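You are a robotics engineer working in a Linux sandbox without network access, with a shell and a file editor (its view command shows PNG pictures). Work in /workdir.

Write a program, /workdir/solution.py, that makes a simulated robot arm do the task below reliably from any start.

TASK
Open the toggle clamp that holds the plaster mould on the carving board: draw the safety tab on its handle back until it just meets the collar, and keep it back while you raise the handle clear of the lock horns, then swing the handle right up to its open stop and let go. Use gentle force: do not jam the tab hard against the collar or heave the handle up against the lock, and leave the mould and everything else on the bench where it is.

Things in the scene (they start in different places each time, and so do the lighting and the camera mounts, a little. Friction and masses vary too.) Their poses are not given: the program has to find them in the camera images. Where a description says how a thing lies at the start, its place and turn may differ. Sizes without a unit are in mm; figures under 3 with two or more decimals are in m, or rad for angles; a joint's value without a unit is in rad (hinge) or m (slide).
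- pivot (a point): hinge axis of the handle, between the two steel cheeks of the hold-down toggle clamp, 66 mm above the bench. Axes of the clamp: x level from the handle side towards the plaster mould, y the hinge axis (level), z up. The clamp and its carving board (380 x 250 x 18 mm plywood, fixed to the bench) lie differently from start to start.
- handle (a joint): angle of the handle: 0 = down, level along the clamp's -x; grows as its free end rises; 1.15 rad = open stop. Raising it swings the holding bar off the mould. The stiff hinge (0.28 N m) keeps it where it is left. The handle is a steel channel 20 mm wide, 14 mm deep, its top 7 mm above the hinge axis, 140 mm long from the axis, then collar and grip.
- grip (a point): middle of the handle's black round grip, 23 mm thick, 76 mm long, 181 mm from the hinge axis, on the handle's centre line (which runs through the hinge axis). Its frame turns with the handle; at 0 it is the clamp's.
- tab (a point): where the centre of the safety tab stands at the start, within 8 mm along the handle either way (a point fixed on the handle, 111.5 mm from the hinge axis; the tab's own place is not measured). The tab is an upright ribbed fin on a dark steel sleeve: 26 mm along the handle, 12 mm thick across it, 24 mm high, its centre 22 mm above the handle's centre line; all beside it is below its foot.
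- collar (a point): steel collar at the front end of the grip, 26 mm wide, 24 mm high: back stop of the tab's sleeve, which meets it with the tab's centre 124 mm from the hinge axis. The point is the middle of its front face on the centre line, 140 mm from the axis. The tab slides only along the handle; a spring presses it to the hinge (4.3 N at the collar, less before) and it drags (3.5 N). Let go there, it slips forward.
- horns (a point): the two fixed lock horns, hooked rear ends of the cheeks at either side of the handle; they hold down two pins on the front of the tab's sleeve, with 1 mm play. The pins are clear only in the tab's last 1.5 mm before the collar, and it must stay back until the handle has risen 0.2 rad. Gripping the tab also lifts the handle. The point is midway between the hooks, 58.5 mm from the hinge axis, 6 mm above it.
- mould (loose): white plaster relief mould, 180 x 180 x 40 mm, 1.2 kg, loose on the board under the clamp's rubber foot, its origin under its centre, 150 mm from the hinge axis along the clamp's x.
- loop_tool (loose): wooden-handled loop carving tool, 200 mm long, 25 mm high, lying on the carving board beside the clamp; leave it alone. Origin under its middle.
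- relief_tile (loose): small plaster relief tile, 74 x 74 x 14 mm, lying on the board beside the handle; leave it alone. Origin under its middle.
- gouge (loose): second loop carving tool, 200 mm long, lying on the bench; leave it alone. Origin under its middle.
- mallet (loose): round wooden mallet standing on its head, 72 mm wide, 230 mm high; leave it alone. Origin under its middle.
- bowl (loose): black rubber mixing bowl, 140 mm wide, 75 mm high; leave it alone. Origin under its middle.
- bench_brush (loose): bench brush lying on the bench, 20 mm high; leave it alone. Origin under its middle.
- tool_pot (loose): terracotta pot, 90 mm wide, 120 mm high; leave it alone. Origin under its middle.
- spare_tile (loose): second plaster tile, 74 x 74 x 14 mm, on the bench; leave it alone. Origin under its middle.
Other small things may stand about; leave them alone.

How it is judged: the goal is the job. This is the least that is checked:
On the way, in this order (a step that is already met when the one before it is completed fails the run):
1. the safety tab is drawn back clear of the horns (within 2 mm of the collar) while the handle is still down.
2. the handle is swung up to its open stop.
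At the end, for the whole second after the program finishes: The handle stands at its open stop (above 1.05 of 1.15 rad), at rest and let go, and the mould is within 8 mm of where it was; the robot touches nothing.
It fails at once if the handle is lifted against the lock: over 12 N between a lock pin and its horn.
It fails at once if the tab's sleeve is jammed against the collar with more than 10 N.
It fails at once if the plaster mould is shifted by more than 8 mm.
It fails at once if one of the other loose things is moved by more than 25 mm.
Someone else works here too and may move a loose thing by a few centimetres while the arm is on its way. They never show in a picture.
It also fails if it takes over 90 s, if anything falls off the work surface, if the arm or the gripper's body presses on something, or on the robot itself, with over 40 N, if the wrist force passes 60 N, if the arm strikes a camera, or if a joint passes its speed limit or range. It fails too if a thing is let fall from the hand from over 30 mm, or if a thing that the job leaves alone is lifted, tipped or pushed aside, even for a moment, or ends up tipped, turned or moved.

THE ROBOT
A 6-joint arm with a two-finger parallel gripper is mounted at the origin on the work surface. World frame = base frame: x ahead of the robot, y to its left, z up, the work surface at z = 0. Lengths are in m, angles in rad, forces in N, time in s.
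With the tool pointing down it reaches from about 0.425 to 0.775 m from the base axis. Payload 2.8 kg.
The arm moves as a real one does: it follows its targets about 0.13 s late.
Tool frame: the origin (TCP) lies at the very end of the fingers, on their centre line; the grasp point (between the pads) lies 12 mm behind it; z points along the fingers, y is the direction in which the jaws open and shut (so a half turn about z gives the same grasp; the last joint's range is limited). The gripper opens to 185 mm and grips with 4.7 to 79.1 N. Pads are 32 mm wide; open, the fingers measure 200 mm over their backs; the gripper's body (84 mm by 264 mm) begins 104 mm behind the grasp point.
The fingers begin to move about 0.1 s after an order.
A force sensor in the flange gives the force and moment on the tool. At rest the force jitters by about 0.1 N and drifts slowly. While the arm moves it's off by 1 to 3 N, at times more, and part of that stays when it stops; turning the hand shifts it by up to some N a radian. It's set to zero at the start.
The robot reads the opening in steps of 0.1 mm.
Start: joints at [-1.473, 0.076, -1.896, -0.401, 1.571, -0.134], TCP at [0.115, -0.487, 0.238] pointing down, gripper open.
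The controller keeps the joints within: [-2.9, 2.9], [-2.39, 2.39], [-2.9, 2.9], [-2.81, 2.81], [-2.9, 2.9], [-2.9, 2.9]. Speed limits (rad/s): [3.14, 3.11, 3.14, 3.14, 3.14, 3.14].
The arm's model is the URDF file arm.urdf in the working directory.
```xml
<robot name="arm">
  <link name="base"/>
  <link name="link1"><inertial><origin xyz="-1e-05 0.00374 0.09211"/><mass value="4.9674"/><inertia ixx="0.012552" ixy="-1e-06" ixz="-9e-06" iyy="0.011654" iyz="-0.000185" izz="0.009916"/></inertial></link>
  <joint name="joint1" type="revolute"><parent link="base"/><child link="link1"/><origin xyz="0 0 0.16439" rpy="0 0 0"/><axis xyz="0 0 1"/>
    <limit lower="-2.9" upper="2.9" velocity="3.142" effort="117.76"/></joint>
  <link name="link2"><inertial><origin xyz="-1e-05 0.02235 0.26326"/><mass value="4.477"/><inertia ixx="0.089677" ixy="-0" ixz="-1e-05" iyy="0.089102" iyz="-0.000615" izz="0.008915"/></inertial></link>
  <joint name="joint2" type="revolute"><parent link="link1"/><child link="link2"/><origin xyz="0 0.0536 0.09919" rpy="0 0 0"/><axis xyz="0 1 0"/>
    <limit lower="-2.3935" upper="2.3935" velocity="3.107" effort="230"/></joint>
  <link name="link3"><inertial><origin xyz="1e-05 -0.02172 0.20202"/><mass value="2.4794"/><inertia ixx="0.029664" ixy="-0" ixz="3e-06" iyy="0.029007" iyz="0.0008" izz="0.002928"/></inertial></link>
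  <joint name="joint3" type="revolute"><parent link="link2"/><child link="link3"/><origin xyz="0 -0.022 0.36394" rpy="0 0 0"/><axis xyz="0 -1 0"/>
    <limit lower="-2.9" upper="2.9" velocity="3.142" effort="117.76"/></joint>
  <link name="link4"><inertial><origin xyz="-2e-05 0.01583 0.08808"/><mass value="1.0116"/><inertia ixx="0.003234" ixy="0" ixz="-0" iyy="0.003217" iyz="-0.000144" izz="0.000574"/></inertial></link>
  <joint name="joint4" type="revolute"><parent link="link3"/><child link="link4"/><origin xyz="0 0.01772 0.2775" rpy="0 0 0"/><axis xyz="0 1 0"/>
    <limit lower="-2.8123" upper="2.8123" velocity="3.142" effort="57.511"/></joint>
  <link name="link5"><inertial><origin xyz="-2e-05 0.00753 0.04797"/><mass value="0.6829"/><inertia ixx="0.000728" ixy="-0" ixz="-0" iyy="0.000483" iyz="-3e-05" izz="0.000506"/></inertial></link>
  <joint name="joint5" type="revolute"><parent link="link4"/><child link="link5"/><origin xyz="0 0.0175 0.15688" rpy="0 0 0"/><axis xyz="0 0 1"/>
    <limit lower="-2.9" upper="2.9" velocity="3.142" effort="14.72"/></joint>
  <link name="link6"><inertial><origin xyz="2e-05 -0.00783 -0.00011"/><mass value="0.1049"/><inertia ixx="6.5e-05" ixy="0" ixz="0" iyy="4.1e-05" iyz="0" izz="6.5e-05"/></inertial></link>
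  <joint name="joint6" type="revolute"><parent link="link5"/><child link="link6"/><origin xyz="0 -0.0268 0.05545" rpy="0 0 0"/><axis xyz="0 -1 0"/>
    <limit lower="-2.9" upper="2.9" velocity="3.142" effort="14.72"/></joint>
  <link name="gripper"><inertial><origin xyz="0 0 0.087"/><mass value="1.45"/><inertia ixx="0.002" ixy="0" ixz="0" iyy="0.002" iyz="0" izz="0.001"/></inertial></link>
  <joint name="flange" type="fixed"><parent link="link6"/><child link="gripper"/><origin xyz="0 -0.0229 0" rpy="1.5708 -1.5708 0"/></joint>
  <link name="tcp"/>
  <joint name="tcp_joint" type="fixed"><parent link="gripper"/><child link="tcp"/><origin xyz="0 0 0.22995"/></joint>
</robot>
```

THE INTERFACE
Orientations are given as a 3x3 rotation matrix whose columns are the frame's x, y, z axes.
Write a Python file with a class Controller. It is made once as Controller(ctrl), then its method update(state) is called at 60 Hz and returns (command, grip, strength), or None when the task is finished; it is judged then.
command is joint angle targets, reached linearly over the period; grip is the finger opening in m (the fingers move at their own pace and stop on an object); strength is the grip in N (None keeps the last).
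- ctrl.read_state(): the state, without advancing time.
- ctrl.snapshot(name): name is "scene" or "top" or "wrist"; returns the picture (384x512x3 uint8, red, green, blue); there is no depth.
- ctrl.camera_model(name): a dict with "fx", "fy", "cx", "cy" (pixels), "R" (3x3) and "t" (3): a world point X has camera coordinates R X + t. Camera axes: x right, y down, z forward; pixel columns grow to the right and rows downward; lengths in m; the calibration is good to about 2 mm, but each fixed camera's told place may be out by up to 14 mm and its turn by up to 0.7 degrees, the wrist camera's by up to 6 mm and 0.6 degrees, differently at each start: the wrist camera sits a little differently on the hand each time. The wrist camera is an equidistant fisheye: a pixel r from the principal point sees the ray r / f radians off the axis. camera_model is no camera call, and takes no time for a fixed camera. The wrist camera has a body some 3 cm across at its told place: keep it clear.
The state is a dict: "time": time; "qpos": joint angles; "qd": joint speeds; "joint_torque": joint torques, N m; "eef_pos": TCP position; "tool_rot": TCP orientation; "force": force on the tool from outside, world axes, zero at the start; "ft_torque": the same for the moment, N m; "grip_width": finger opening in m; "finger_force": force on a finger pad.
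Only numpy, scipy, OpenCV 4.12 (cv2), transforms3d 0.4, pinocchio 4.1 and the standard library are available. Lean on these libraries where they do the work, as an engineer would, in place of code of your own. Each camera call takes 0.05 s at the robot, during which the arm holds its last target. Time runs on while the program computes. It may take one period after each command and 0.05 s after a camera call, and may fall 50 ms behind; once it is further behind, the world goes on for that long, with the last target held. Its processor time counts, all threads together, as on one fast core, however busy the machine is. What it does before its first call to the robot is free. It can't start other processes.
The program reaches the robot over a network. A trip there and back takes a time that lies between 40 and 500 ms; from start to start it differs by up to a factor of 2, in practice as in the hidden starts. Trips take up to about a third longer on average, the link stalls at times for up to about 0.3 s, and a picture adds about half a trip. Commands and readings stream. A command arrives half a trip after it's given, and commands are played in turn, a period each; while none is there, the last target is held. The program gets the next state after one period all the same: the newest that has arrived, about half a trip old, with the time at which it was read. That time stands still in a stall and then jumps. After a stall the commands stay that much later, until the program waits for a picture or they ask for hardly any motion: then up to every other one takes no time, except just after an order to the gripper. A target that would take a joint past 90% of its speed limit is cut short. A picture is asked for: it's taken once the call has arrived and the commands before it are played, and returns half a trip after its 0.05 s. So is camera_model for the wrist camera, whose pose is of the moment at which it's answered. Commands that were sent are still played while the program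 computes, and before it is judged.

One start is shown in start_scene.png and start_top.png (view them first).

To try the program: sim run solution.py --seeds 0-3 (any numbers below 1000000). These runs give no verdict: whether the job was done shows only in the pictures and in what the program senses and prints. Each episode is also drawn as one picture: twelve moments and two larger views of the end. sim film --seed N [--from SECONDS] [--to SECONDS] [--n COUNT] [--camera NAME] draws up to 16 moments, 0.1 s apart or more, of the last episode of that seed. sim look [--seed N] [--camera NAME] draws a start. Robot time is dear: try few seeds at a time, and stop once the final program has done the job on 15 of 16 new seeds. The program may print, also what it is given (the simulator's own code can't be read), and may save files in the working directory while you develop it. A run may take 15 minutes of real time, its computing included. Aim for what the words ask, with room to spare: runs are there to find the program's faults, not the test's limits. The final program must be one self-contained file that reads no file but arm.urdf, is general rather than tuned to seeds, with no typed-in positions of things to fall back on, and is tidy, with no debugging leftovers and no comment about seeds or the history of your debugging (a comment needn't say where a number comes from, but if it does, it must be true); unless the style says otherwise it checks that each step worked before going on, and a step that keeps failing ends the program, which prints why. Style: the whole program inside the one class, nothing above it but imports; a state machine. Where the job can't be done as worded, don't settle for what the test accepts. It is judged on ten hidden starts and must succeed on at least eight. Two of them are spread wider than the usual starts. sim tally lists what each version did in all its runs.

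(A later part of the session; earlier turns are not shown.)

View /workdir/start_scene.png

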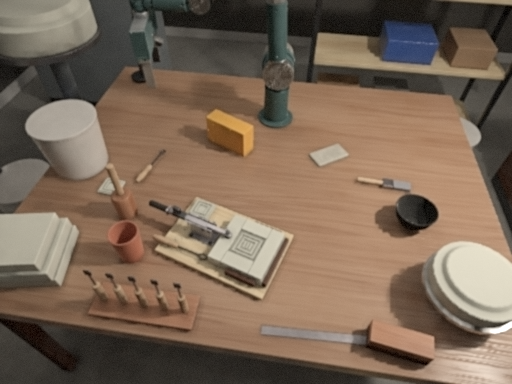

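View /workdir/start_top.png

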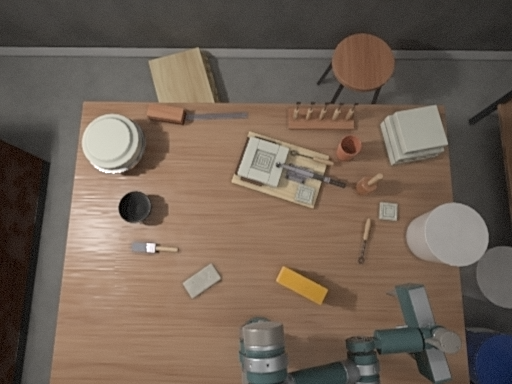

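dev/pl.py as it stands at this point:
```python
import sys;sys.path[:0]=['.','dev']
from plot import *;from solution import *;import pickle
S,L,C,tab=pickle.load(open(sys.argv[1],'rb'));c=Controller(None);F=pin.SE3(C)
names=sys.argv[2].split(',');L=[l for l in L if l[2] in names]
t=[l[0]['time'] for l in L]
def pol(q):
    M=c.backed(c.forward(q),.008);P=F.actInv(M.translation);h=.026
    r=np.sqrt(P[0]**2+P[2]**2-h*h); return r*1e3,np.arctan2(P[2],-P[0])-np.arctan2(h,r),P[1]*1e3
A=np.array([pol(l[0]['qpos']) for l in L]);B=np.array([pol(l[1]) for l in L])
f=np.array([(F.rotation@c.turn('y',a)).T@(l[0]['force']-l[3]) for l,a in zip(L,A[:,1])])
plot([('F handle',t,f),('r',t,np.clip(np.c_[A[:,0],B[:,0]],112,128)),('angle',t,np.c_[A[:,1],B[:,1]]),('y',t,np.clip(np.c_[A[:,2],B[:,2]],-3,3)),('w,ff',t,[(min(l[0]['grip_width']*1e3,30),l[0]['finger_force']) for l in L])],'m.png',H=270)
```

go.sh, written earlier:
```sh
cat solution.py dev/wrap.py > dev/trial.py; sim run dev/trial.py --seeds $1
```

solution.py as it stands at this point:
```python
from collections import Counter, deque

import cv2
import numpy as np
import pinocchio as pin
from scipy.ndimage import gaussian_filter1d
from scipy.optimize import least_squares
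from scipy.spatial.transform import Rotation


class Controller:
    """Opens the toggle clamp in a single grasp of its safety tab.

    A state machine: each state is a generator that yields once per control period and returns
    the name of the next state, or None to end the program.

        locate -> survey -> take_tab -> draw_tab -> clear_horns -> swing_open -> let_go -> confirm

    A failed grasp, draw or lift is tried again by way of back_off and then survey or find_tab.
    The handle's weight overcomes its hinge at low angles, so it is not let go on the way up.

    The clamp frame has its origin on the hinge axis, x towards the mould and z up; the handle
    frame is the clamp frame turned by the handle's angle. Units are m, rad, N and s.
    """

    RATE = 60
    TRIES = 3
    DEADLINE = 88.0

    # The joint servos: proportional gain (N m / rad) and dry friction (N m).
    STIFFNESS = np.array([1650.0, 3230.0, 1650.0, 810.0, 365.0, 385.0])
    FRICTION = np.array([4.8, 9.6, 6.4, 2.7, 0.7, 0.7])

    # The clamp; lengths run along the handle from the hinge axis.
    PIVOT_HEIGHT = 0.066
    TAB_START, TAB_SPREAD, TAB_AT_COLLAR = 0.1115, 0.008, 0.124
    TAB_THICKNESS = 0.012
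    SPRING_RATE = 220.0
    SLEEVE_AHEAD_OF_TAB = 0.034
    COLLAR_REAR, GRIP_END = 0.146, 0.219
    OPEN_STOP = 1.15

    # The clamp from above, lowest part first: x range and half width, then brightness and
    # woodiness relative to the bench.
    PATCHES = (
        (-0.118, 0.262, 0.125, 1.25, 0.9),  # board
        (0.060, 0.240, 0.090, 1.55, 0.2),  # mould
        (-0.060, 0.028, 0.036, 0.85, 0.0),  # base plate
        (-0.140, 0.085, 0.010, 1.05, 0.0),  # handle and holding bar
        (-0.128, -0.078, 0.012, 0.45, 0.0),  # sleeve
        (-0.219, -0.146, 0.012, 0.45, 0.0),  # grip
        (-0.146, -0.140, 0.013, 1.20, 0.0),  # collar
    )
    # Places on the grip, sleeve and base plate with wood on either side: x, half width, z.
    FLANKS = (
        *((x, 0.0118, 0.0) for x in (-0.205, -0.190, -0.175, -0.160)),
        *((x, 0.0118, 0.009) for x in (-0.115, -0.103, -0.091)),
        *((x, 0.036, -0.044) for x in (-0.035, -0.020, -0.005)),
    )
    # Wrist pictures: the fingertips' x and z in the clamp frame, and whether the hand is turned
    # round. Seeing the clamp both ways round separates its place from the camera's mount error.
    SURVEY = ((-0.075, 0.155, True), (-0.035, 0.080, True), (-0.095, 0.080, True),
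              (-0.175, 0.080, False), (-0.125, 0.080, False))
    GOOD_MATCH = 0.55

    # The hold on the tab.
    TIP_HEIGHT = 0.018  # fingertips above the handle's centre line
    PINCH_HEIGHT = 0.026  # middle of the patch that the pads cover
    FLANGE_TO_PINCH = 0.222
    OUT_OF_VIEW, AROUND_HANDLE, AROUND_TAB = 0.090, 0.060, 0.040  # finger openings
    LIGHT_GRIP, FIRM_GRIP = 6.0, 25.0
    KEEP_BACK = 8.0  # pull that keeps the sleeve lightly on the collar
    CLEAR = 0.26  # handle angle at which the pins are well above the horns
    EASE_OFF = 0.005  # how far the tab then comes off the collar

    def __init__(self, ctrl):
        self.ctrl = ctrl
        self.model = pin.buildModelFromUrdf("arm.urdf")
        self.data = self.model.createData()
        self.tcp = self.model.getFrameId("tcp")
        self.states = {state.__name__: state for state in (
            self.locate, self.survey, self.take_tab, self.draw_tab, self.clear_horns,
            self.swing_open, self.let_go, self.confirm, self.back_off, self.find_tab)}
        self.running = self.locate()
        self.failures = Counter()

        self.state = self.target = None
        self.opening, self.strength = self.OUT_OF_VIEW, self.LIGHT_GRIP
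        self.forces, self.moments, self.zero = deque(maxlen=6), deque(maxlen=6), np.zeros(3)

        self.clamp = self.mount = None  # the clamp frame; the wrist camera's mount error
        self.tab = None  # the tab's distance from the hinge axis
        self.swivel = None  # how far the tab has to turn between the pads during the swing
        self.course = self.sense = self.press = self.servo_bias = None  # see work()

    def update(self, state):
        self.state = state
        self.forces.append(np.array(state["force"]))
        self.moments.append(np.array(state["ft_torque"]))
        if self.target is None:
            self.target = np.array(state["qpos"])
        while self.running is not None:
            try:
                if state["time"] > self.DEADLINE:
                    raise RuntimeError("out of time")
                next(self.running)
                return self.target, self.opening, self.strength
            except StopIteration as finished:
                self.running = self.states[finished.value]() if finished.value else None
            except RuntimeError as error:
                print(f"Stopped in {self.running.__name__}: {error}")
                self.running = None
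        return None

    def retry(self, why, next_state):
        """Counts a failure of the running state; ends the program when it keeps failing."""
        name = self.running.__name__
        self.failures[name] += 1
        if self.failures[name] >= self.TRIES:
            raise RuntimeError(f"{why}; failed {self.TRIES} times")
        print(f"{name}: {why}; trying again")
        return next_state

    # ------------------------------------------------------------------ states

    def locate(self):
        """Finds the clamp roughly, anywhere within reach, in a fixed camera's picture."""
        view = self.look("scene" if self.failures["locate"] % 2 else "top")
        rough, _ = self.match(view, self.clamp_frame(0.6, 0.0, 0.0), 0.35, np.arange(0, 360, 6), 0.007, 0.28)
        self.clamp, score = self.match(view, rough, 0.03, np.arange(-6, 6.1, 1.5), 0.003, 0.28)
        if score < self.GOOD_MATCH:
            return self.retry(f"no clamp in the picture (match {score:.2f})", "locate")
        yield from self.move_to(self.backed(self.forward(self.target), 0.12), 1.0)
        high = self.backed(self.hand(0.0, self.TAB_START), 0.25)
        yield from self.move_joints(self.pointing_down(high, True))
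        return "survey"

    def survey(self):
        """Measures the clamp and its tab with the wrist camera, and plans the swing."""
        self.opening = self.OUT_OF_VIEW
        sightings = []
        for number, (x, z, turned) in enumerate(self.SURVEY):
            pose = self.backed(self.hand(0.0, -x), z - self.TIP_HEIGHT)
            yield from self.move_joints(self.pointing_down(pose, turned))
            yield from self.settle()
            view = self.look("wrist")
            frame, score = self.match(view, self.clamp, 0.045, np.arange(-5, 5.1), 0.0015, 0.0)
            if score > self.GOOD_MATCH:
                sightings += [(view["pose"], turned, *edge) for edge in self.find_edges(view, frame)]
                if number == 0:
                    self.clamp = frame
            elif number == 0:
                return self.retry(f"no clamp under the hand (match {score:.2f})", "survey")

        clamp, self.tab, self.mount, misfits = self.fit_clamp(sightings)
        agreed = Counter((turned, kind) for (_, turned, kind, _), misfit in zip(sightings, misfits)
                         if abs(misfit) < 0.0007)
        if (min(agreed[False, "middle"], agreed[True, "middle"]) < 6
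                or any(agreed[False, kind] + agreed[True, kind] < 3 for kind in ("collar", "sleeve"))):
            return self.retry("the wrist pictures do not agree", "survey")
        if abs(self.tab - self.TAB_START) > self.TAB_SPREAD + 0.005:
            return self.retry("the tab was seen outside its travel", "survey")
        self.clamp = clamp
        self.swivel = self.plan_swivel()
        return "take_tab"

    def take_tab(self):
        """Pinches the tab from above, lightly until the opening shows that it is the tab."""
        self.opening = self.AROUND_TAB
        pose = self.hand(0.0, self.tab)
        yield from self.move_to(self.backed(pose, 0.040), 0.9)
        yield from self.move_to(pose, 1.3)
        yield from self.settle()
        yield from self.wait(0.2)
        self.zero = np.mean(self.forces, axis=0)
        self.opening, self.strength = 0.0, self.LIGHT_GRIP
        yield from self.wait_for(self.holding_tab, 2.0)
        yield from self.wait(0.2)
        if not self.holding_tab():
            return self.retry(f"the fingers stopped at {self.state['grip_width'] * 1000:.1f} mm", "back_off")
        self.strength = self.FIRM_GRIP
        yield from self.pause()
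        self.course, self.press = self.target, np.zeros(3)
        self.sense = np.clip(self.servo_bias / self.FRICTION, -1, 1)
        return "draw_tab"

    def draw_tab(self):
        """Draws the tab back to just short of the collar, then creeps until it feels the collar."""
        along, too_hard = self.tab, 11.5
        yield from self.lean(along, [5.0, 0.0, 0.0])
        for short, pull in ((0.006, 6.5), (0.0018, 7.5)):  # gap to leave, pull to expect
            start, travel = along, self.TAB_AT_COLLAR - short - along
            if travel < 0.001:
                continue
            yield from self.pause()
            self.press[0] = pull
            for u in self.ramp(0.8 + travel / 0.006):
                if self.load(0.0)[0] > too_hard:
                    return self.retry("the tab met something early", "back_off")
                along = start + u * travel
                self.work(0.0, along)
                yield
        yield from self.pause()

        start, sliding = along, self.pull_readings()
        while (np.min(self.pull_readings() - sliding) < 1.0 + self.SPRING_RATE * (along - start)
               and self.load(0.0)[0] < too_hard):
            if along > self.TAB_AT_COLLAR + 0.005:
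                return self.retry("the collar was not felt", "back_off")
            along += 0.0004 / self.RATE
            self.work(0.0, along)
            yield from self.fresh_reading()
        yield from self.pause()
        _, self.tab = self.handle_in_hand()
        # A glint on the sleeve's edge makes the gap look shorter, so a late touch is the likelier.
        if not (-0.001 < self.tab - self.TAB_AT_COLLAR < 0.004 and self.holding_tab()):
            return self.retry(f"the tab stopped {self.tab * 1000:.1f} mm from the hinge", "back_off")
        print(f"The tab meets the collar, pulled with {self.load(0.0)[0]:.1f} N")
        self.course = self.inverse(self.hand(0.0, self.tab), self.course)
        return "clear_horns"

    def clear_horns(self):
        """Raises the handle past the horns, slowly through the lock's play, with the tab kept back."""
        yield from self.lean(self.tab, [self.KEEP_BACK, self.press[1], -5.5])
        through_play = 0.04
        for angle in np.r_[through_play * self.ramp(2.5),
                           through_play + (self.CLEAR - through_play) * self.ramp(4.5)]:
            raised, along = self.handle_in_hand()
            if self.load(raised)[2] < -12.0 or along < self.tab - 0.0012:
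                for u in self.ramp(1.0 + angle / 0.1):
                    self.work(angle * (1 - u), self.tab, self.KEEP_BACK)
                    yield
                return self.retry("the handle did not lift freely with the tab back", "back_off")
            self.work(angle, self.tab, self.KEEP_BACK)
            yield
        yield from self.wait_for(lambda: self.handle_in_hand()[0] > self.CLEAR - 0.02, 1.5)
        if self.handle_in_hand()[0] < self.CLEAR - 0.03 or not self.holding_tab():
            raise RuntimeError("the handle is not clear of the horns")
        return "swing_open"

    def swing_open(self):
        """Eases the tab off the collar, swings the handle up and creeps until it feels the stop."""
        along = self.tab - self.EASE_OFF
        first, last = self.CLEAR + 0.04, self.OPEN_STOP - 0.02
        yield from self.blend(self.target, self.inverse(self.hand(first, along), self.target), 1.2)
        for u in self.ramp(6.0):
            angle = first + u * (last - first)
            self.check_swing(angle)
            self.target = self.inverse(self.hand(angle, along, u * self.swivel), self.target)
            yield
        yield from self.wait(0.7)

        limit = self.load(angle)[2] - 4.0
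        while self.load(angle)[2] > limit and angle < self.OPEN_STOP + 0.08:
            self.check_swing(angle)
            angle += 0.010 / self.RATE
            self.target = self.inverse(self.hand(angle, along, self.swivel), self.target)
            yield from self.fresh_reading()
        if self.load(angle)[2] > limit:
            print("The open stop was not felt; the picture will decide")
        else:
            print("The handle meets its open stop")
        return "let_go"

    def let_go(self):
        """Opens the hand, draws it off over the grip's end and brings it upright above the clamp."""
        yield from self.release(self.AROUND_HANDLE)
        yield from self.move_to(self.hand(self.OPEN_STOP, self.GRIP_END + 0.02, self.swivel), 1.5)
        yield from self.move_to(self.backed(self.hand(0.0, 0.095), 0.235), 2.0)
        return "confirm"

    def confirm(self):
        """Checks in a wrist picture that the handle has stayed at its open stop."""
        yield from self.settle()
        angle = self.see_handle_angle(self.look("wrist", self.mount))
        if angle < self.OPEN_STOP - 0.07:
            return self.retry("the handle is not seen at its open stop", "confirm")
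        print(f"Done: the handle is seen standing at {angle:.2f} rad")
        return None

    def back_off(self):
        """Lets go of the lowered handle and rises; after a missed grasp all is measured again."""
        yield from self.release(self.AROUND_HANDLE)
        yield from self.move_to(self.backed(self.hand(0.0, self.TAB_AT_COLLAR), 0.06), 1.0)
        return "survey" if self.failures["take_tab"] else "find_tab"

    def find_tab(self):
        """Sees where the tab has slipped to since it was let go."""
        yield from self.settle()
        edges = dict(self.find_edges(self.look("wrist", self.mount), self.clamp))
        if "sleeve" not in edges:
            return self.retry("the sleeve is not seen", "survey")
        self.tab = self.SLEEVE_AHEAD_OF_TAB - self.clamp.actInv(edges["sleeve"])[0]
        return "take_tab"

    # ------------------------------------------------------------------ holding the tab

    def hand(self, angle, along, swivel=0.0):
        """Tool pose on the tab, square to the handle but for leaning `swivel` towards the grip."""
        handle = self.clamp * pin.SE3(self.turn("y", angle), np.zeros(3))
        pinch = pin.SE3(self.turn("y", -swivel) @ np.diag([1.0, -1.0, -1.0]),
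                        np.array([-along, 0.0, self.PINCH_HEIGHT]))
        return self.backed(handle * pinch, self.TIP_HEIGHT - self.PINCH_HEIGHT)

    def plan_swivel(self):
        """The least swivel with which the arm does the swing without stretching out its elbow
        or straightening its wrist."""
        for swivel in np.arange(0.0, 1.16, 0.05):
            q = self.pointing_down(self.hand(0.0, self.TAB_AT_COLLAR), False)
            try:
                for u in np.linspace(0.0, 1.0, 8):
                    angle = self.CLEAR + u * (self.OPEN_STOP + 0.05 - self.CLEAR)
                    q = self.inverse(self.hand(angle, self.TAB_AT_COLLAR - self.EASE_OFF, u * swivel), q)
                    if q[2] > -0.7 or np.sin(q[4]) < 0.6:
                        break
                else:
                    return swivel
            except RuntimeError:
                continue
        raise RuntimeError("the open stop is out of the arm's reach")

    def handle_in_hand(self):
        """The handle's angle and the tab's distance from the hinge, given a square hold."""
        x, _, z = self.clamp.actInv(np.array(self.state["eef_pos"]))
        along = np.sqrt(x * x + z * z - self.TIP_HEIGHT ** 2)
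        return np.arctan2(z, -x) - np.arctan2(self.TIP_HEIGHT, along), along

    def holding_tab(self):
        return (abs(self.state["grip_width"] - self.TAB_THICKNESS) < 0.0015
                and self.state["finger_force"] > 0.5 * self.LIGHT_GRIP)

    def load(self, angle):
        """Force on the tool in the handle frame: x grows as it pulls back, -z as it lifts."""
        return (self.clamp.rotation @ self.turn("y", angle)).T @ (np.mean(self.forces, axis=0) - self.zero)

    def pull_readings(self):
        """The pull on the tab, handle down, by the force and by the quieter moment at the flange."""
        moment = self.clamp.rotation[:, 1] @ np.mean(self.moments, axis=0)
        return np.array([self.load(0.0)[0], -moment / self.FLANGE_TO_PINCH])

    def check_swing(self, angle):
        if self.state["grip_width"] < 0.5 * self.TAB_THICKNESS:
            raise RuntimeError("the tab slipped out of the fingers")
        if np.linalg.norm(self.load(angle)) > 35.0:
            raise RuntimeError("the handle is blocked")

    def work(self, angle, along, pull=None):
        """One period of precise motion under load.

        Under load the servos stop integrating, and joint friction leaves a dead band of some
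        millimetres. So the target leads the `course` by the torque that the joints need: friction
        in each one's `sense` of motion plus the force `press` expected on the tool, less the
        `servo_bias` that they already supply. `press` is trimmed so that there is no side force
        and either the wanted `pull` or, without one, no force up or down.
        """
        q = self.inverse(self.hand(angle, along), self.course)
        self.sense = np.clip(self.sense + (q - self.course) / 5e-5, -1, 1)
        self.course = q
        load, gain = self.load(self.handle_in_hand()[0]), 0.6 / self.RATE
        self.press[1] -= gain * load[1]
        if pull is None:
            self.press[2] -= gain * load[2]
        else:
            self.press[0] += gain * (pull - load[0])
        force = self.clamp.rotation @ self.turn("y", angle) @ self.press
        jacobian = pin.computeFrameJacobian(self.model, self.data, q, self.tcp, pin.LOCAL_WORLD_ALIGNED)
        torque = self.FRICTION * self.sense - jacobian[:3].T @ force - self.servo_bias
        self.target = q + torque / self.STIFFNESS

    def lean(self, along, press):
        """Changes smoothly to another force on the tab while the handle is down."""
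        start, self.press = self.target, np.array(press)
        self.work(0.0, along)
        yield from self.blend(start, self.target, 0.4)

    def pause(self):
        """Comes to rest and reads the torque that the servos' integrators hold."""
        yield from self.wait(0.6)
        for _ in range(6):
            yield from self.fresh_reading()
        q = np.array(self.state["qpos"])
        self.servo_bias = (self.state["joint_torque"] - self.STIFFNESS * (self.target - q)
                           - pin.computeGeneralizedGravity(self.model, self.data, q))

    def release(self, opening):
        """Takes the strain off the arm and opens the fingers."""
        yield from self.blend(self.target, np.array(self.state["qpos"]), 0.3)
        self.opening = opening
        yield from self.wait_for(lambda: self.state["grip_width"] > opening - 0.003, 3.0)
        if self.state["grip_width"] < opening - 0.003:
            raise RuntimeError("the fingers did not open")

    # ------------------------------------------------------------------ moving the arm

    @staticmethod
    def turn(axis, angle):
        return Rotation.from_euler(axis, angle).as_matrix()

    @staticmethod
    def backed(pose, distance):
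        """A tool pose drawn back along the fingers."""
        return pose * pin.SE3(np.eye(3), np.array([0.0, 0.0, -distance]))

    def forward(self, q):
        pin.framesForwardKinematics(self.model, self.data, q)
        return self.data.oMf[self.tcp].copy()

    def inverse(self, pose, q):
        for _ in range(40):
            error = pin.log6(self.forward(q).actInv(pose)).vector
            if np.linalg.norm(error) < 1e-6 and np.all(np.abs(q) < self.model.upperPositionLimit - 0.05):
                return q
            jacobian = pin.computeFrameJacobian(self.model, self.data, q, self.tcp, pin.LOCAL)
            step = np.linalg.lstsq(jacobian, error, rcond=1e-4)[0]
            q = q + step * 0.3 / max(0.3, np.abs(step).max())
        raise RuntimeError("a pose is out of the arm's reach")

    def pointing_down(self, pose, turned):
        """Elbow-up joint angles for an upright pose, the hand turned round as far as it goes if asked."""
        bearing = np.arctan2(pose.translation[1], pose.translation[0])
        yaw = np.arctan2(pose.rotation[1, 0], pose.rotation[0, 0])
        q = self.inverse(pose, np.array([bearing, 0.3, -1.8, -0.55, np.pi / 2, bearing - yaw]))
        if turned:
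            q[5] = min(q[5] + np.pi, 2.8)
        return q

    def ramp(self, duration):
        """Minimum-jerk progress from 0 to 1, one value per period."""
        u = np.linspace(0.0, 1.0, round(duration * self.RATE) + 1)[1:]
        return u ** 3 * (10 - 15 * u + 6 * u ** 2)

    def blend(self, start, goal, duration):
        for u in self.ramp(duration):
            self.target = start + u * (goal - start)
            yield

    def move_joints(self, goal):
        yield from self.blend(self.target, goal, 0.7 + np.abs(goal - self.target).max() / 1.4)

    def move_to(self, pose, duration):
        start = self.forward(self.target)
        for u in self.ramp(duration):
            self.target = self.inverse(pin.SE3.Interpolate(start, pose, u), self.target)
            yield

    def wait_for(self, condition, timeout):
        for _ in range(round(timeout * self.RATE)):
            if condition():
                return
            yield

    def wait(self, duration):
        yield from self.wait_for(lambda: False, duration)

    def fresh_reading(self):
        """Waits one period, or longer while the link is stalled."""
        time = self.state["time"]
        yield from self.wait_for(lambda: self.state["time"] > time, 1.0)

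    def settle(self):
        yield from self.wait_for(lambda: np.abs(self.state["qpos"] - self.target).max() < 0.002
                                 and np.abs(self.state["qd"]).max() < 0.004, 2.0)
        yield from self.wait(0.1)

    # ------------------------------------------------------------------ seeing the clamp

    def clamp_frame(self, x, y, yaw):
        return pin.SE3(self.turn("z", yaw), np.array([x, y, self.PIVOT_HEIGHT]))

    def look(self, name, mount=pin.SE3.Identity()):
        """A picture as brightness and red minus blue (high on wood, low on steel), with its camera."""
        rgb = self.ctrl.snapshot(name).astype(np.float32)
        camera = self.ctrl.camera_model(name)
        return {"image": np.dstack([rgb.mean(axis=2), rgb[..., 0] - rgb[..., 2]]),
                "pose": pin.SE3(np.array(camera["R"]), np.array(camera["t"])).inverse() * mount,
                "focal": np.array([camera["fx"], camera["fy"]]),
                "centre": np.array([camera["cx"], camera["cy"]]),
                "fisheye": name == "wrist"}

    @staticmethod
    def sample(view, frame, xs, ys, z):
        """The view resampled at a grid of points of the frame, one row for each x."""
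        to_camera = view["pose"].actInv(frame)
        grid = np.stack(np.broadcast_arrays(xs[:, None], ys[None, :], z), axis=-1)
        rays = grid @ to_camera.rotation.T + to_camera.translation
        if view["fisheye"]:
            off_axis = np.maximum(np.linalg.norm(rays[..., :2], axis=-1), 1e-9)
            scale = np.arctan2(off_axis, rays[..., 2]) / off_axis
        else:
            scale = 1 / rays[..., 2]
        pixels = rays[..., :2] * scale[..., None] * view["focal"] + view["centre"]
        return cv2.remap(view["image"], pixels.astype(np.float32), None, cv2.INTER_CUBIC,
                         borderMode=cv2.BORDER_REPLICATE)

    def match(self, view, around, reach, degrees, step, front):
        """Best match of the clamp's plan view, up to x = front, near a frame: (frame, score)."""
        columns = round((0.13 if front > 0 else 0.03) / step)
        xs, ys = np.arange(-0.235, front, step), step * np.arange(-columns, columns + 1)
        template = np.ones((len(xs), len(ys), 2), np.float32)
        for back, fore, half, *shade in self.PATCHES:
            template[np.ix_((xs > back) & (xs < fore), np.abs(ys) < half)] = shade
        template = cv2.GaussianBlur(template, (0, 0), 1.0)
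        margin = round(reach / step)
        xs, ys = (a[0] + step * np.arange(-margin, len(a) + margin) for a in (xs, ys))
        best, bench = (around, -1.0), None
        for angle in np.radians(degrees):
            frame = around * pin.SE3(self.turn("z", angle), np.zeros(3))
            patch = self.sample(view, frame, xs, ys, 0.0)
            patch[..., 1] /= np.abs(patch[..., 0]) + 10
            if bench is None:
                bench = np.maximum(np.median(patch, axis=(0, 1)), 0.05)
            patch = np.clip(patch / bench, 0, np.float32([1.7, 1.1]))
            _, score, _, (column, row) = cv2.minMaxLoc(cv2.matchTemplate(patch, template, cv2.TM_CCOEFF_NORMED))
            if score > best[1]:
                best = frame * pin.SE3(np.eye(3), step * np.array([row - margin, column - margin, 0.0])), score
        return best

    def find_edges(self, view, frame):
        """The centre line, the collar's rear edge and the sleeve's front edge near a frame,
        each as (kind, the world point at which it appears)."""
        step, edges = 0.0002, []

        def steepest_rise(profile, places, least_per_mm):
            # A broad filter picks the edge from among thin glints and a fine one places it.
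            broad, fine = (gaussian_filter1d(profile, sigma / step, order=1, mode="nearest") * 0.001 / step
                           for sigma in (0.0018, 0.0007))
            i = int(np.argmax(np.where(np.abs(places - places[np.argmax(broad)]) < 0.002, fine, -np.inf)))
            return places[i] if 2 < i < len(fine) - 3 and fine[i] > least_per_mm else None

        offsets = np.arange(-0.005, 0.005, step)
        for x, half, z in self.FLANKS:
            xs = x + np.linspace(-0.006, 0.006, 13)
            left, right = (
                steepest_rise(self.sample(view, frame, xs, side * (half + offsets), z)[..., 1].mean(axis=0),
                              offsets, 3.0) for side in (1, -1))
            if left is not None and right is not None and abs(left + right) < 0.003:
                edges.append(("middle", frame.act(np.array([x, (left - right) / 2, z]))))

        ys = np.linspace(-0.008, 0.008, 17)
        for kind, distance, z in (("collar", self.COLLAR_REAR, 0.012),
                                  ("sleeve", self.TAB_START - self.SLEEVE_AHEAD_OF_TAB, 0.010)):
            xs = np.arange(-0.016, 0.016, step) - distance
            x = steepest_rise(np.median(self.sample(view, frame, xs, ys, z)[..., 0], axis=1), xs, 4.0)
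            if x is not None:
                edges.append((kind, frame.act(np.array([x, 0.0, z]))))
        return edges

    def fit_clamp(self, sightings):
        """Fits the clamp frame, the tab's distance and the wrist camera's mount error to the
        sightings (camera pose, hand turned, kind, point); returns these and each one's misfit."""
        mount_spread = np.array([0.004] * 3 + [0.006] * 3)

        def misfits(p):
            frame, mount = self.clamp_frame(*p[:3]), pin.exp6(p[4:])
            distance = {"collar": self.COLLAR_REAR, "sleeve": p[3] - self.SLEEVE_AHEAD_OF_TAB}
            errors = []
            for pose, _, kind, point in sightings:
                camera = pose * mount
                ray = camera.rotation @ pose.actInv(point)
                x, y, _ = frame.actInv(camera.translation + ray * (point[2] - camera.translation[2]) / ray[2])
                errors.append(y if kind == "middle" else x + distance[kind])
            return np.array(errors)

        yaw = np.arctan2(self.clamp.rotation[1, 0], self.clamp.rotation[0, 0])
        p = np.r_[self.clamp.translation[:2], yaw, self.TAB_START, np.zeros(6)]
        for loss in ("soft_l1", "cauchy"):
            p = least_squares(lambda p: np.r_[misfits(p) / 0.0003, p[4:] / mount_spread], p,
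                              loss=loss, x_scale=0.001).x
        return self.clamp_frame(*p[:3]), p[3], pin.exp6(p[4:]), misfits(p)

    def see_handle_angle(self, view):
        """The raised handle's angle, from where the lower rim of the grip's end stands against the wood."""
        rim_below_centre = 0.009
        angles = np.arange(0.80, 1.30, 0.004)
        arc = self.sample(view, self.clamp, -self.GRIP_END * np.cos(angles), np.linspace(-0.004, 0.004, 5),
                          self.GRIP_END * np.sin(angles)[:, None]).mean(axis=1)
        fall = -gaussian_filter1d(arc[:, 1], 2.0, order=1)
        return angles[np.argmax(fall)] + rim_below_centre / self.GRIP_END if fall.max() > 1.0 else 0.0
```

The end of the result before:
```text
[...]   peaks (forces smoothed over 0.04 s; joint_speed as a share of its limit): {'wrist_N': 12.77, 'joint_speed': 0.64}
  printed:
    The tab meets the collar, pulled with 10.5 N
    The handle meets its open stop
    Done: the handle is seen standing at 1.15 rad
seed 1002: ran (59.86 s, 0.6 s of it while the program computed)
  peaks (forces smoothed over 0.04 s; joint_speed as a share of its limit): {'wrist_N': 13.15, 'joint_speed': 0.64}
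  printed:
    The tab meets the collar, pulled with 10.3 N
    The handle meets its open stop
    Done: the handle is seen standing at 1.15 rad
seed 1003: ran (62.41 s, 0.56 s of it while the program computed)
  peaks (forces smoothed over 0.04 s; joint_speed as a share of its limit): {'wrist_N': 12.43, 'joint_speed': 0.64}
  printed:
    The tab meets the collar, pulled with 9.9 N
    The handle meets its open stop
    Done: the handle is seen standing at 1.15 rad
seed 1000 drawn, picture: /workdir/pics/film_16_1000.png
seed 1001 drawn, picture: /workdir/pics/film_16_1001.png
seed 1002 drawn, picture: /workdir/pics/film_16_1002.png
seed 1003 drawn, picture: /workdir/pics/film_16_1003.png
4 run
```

```bash
cd /workdir; sed -i "s/Finds the clamp roughly, anywhere within reach, in a fixed camera's picture./Searches a fixed camera's picture of the bench ahead of the arm for the clamp, at any turn./" solution.py; md5sum solution.py; sim run solution.py --seeds 2000-2003 | grep -v drawn;  sim run solution.py --seeds 2004-2007 | grep -v drawn
```

```text
99a004e033fa5d12c65211d70e1ef006  solution.py
seed 2000: ran (56.6 s, 0.6 s of it while the program computed)
  peaks (forces smoothed over 0.04 s; joint_speed as a share of its limit): {'wrist_N': 13.13, 'joint_speed': 0.64}
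  printed:
    The tab meets the collar, pulled with 9.8 N
    The handle meets its open stop
    Done: the handle is seen standing at 1.15 rad
seed 2001: ran (60.61 s, 0.58 s of it while the program computed)
  peaks (forces smoothed over 0.04 s; joint_speed as a share of its limit): {'wrist_N': 13.27, 'joint_speed': 0.64}
  printed:
    The tab meets the collar, pulled with 9.7 N
    The handle meets its open stop
    Done: the handle is seen standing at 1.15 rad
seed 2002: ran (58.91 s, 0.62 s of it while the program computed)
  peaks (forces smoothed over 0.04 s; joint_speed as a share of its limit): {'wrist_N': 13.88, 'joint_speed': 0.64}
  printed:
    The tab meets the collar, pulled with 10.2 N
    The handle meets its open stop
    Done: the handle is seen standing at 1.15 rad
seed 2003: ran (63.32 s, 0.6 s of it while the program computed)
  peaks (forces smoothed over 0.04 s; joint_speed as a share of its limit): {'wrist_N': 14.05, 'joint_speed': 0.64}
  printed:
    The tab meets the collar, pulled with 9.8 N
    The handle meets its open stop
    Done: the handle is seen standing at 1.15 rad
4 run
seed 2004: ran (57.28 s, 0.62 s of it while the program computed)
  peaks (forces smoothed over 0.04 s; joint_speed as a share of its limit): {'wrist_N': 19.84, 'joint_speed': 0.64}
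  printed:
    The tab meets the collar, pulled with 9.7 N
    The handle meets its open stop
    Done: the handle is seen standing at 1.15 rad
seed 2005: ran (62.76 s, 0.53 s of it while the program computed)
  peaks (forces smoothed over 0.04 s; joint_speed as a share of its limit): {'wrist_N': 12.47, 'joint_speed': 0.64}
  printed:
    The tab meets the collar, pulled with 9.8 N
    The handle meets its open stop
    Done: the handle is seen standing at 1.15 rad
seed 2006: ran (63.93 s, 0.57 s of it while the program computed)
  peaks (forces smoothed over 0.04 s; joint_speed as a share of its limit): {'wrist_N': 14.49, 'joint_speed': 0.64}
  printed:
    The tab meets the collar, pulled with 10.3 N
    The handle meets its open stop
    Done: the handle is seen standing at 1.15 rad
seed 2007: ran (58.88 s, 0.59 s of it while the program computed)
  peaks (forces smoothed over 0.04 s; joint_speed as a share of its limit): {'wrist_N': 10.8, 'joint_speed': 0.64}
  printed:
    The tab meets the collar, pulled with 10.4 N
    The handle meets its open stop
    Done: the handle is seen standing at 1.15 rad
4 run
```

```bash
cd /workdir; sh dev/go.sh 2004; f=$(ls -t dev/log_*.pkl|head -1); python3 dev/pl.py $f take_tab,draw_tab,clear_horns,swing_open,let_go
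```

View /workdir/m.png

```text
seed 2004: ran (57.38 s, 0.72 s of it while the program computed)
  peaks (forces smoothed over 0.04 s; joint_speed as a share of its limit): {'wrist_N': 19.84, 'joint_speed': 0.64}
  printed:
    fit n 60 out 0 [] tab 105.6
    19.8 take_tab a -0.001 r 105.6 min [-0.2 -2.4 -0.5] max [ 0.  -0.8 -0. ] sw 0.05
    The tab meets the collar, pulled with 9.7 N
    32.6 draw_tab a -0.001 r 124.2 min [-0.3 -4.2 -7.5] max [9.9 2.9 4.3] sw 0.05
    40.0 clear_horns a 0.259 r 124.3 min [ 7.2 -0.4 -7.7] max [10.5  6.8  4.3] sw 0.05
    The handle meets its open stop
    50.5 swing_open a 1.152 r 121.4 min [ -0.9  -6.8 -13.5] max [ 8.   4.8 -4.9] sw 0.05
    Done: the handle is seen standing at 1.15 rad
    dev/log_479_-122.pkl
seed 2004 drawn, picture: /workdir/pics/film_25_2004.png
1 run
```

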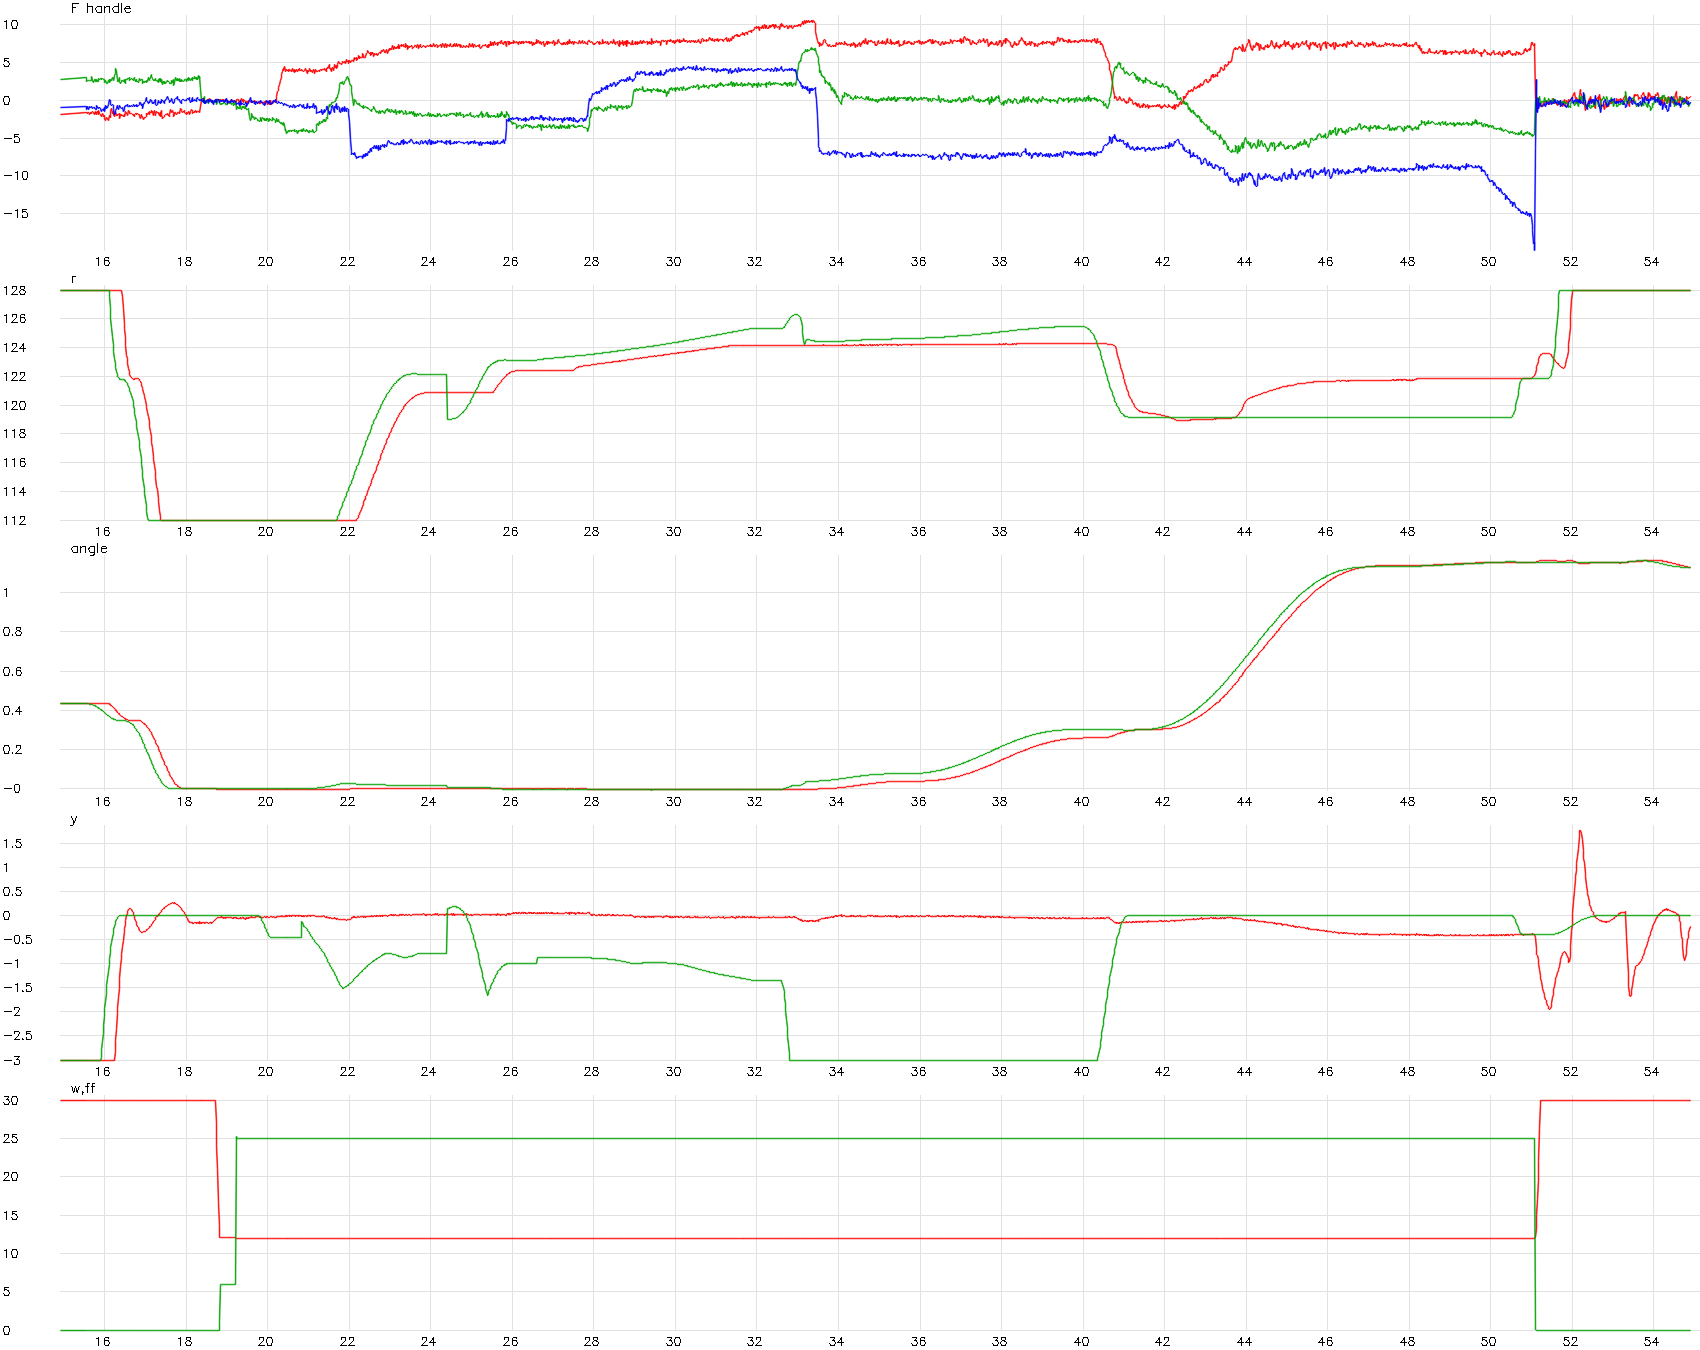

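```bash
cd /workdir; python3 - <<'E'
import sys,glob;sys.path[:0]=['.','dev']
from solution import *;import pickle
for fn in glob.glob('dev/log_*.pkl'):
  S,L,C,tab=pickle.load(open(fn,'rb'));c=Controller(None);c.clamp=pin.SE3(C)
  if len(L[0])<5: continue
  D=[l for l in L if l[2]=='draw_tab'];a=np.array([l[4] for l in D])
  W=[l for l in L if l[2]=='swing_open'];
  def r(q):
    P=c.clamp.actInv(c.backed(c.forward(q),.008).translation);return np.sqrt(P[0]**2+P[2]**2-.026**2)*1e3
  print(fn,'start %.1f'%r(D[0][0]['qpos']),'rise in draw mrad %.1f'%((a.max()-a[0])*1e3), 'swing drift %.1f'%(max(r(l[0]['qpos'])-r(l[1]) for l in W[120:])) if W else '')
E
```

```text
dev/log_634_-139.pkl start 113.3 rise in draw mrad 0.9 swing drift 0.4
dev/log_479_-122.pkl start 105.6 rise in draw mrad 2.6 swing drift 2.7
dev/log_623_182.pkl start 106.3 rise in draw mrad 0.4 swing drift 0.7
dev/log_468_38.pkl start 114.9 rise in draw mrad 0.2 swing drift 0.8
dev/log_719_-43.pkl start 109.2 rise in draw mrad 0.6 swing drift 1.2
dev/log_698_-102.pkl start 109.0 rise in draw mrad 0.4 swing drift 1.2
dev/log_621_149.pkl start 108.5 rise in draw mrad 0.6 swing drift 0.6
```

```bash
cd /workdir; sim run solution.py --seeds 2008-2011 | grep -v drawn;  sim run solution.py --seeds 2012-2015 | grep -v drawn; md5sum solution.py; sim tally
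```

```text
seed 2008: ran (58.25 s, 0.55 s of it while the program computed)
  peaks (forces smoothed over 0.04 s; joint_speed as a share of its limit): {'wrist_N': 14.01, 'joint_speed': 0.64}
  printed:
    The tab meets the collar, pulled with 10.6 N
    The handle meets its open stop
    Done: the handle is seen standing at 1.15 rad
seed 2009: ran (61.48 s, 0.57 s of it while the program computed)
  peaks (forces smoothed over 0.04 s; joint_speed as a share of its limit): {'wrist_N': 14.95, 'joint_speed': 0.64}
  printed:
    The tab meets the collar, pulled with 9.8 N
    The handle meets its open stop
    Done: the handle is seen standing at 1.15 rad
seed 2010: ran (64.93 s, 0.57 s of it while the program computed)
  peaks (forces smoothed over 0.04 s; joint_speed as a share of its limit): {'wrist_N': 14.78, 'joint_speed': 0.64}
  printed:
    The tab meets the collar, pulled with 9.5 N
    The handle meets its open stop
    Done: the handle is seen standing at 1.15 rad
seed 2011: ran (59.4 s, 0.6 s of it while the program computed)
  peaks (forces smoothed over 0.04 s; joint_speed as a share of its limit): {'wrist_N': 12.98, 'joint_speed': 0.64}
  printed:
    The tab meets the collar, pulled with 10.0 N
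    The handle meets its open stop
    Done: the handle is seen standing at 1.15 rad
4 run
seed 2012: ran (57.34 s, 0.6 s of it while the program computed)
  peaks (forces smoothed over 0.04 s; joint_speed as a share of its limit): {'wrist_N': 13.27, 'joint_speed': 0.64}
  printed:
    The tab meets the collar, pulled with 9.7 N
    The handle meets its open stop
    Done: the handle is seen standing at 1.15 rad
seed 2013: ran (60.89 s, 0.61 s of it while the program computed)
  peaks (forces smoothed over 0.04 s; joint_speed as a share of its limit): {'wrist_N': 13.19, 'joint_speed': 0.64}
  printed:
    The tab meets the collar, pulled with 9.7 N
    The handle meets its open stop
    Done: the handle is seen standing at 1.15 rad
seed 2014: ran (56.75 s, 0.61 s of it while the program computed)
  peaks (forces smoothed over 0.04 s; joint_speed as a share of its limit): {'wrist_N': 14.16, 'joint_speed': 0.64}
  printed:
    The tab meets the collar, pulled with 9.8 N
    The handle meets its open stop
    Done: the handle is seen standing at 1.15 rad
seed 2015: ran (56.58 s, 0.59 s of it while the program computed)
  peaks (forces smoothed over 0.04 s; joint_speed as a share of its limit): {'wrist_N': 13.06, 'joint_speed': 0.64}
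  printed:
    The tab meets the collar, pulled with 9.7 N
    The handle meets its open stop
    Done: the handle is seen standing at 1.15 rad
4 run
99a004e033fa5d12c65211d70e1ef006  solution.py
version 1, dev/ex1.py: 1 runs, on seeds 0; peak wrist force 2 N, highest fall 0 mm, largest shift of a thing to be left alone 0 mm
version 2, dev/trial.py: 1 runs, on seeds 0; peak wrist force 25 N, highest fall 0 mm, largest shift of a thing to be left alone 0 mm
version 3, dev/trial.py: 1 runs, on seeds 1; peak wrist force 14 N, highest fall 0 mm, largest shift of a thing to be left alone 0 mm
version 4, dev/trial.py: 1 runs, on seeds 2; peak wrist force 12 N, highest fall 0 mm, largest shift of a thing to be left alone 0 mm
version 5, dev/trial.py: 1 runs, on seeds 28; peak wrist force 13 N, highest fall 0 mm, largest shift of a thing to be left alone 0 mm
version 6, dev/trial.py: 4 runs, on seeds 31,38,41,58; peak wrist force 15 N, highest fall 0 mm, largest shift of a thing to be left alone 0 mm
version 7, dev/trial.py: 2 runs, on seeds 38,58; peak wrist force 15 N, highest fall 0 mm, largest shift of a thing to be left alone 0 mm
version 8, dev/fault.py: 1 runs, on seeds 6; peak wrist force 13 N, highest fall 0 mm, largest shift of a thing to be left alone 0 mm
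version 9, solution.py: 4 runs, on seeds 1000-1003; peak wrist force 14 N, highest fall 0 mm, largest shift of a thing to be left alone 0 mm
version 10, solution.py as it stands: 16 runs, on seeds 2000-2015; peak wrist force 20 N, highest fall 0 mm, largest shift of a thing to be left alone 0 mm
version 11, dev/trial.py: 1 runs, on seeds 2004; peak wrist force 20 N, highest fall 0 mm, largest shift of a thing to be left alone 0 mm
```

```bash
cd /workdir; python3 - <<'E'
import cv2,glob,numpy as np
o=[]
for s in range(2000,2016):
    f=sorted(glob.glob(f'pics/film_*_{s}.png'))[0];im=cv2.imread(f)
    o.append(np.hstack([im[450:675,960:1160],cv2.resize(im[700:980,180:430],(200,225))]))
cv2.imwrite('m.png',np.vstack([np.hstack(o[i:i+4]) for i in range(0,16,4)]))
E
rm -rf __pycache__ m2.png
```

View /workdir/m.png

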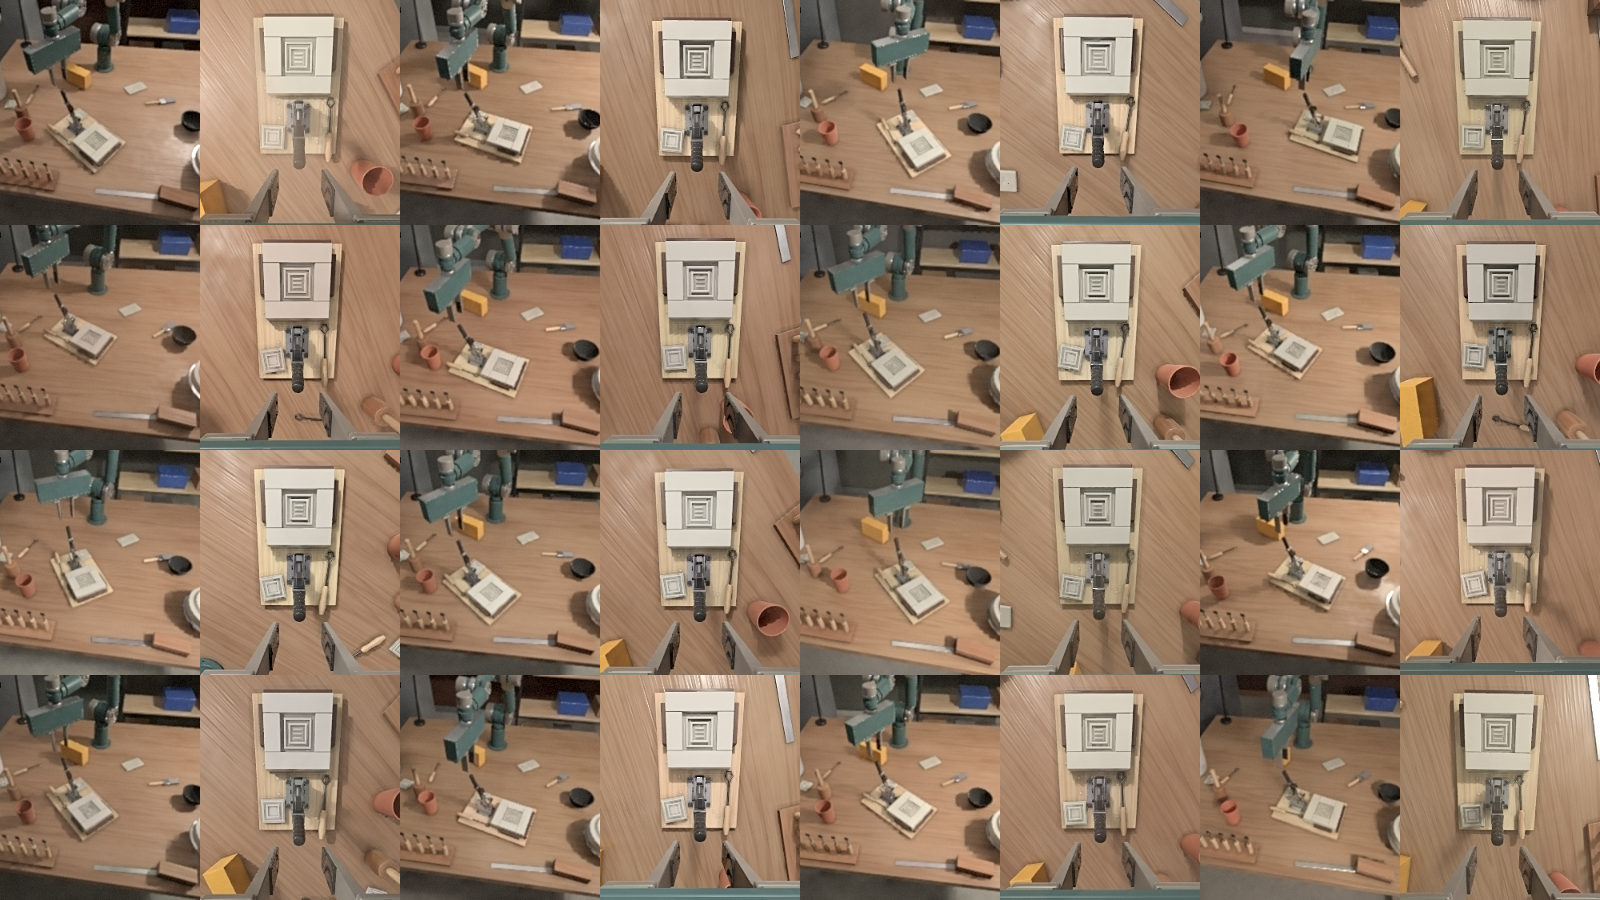

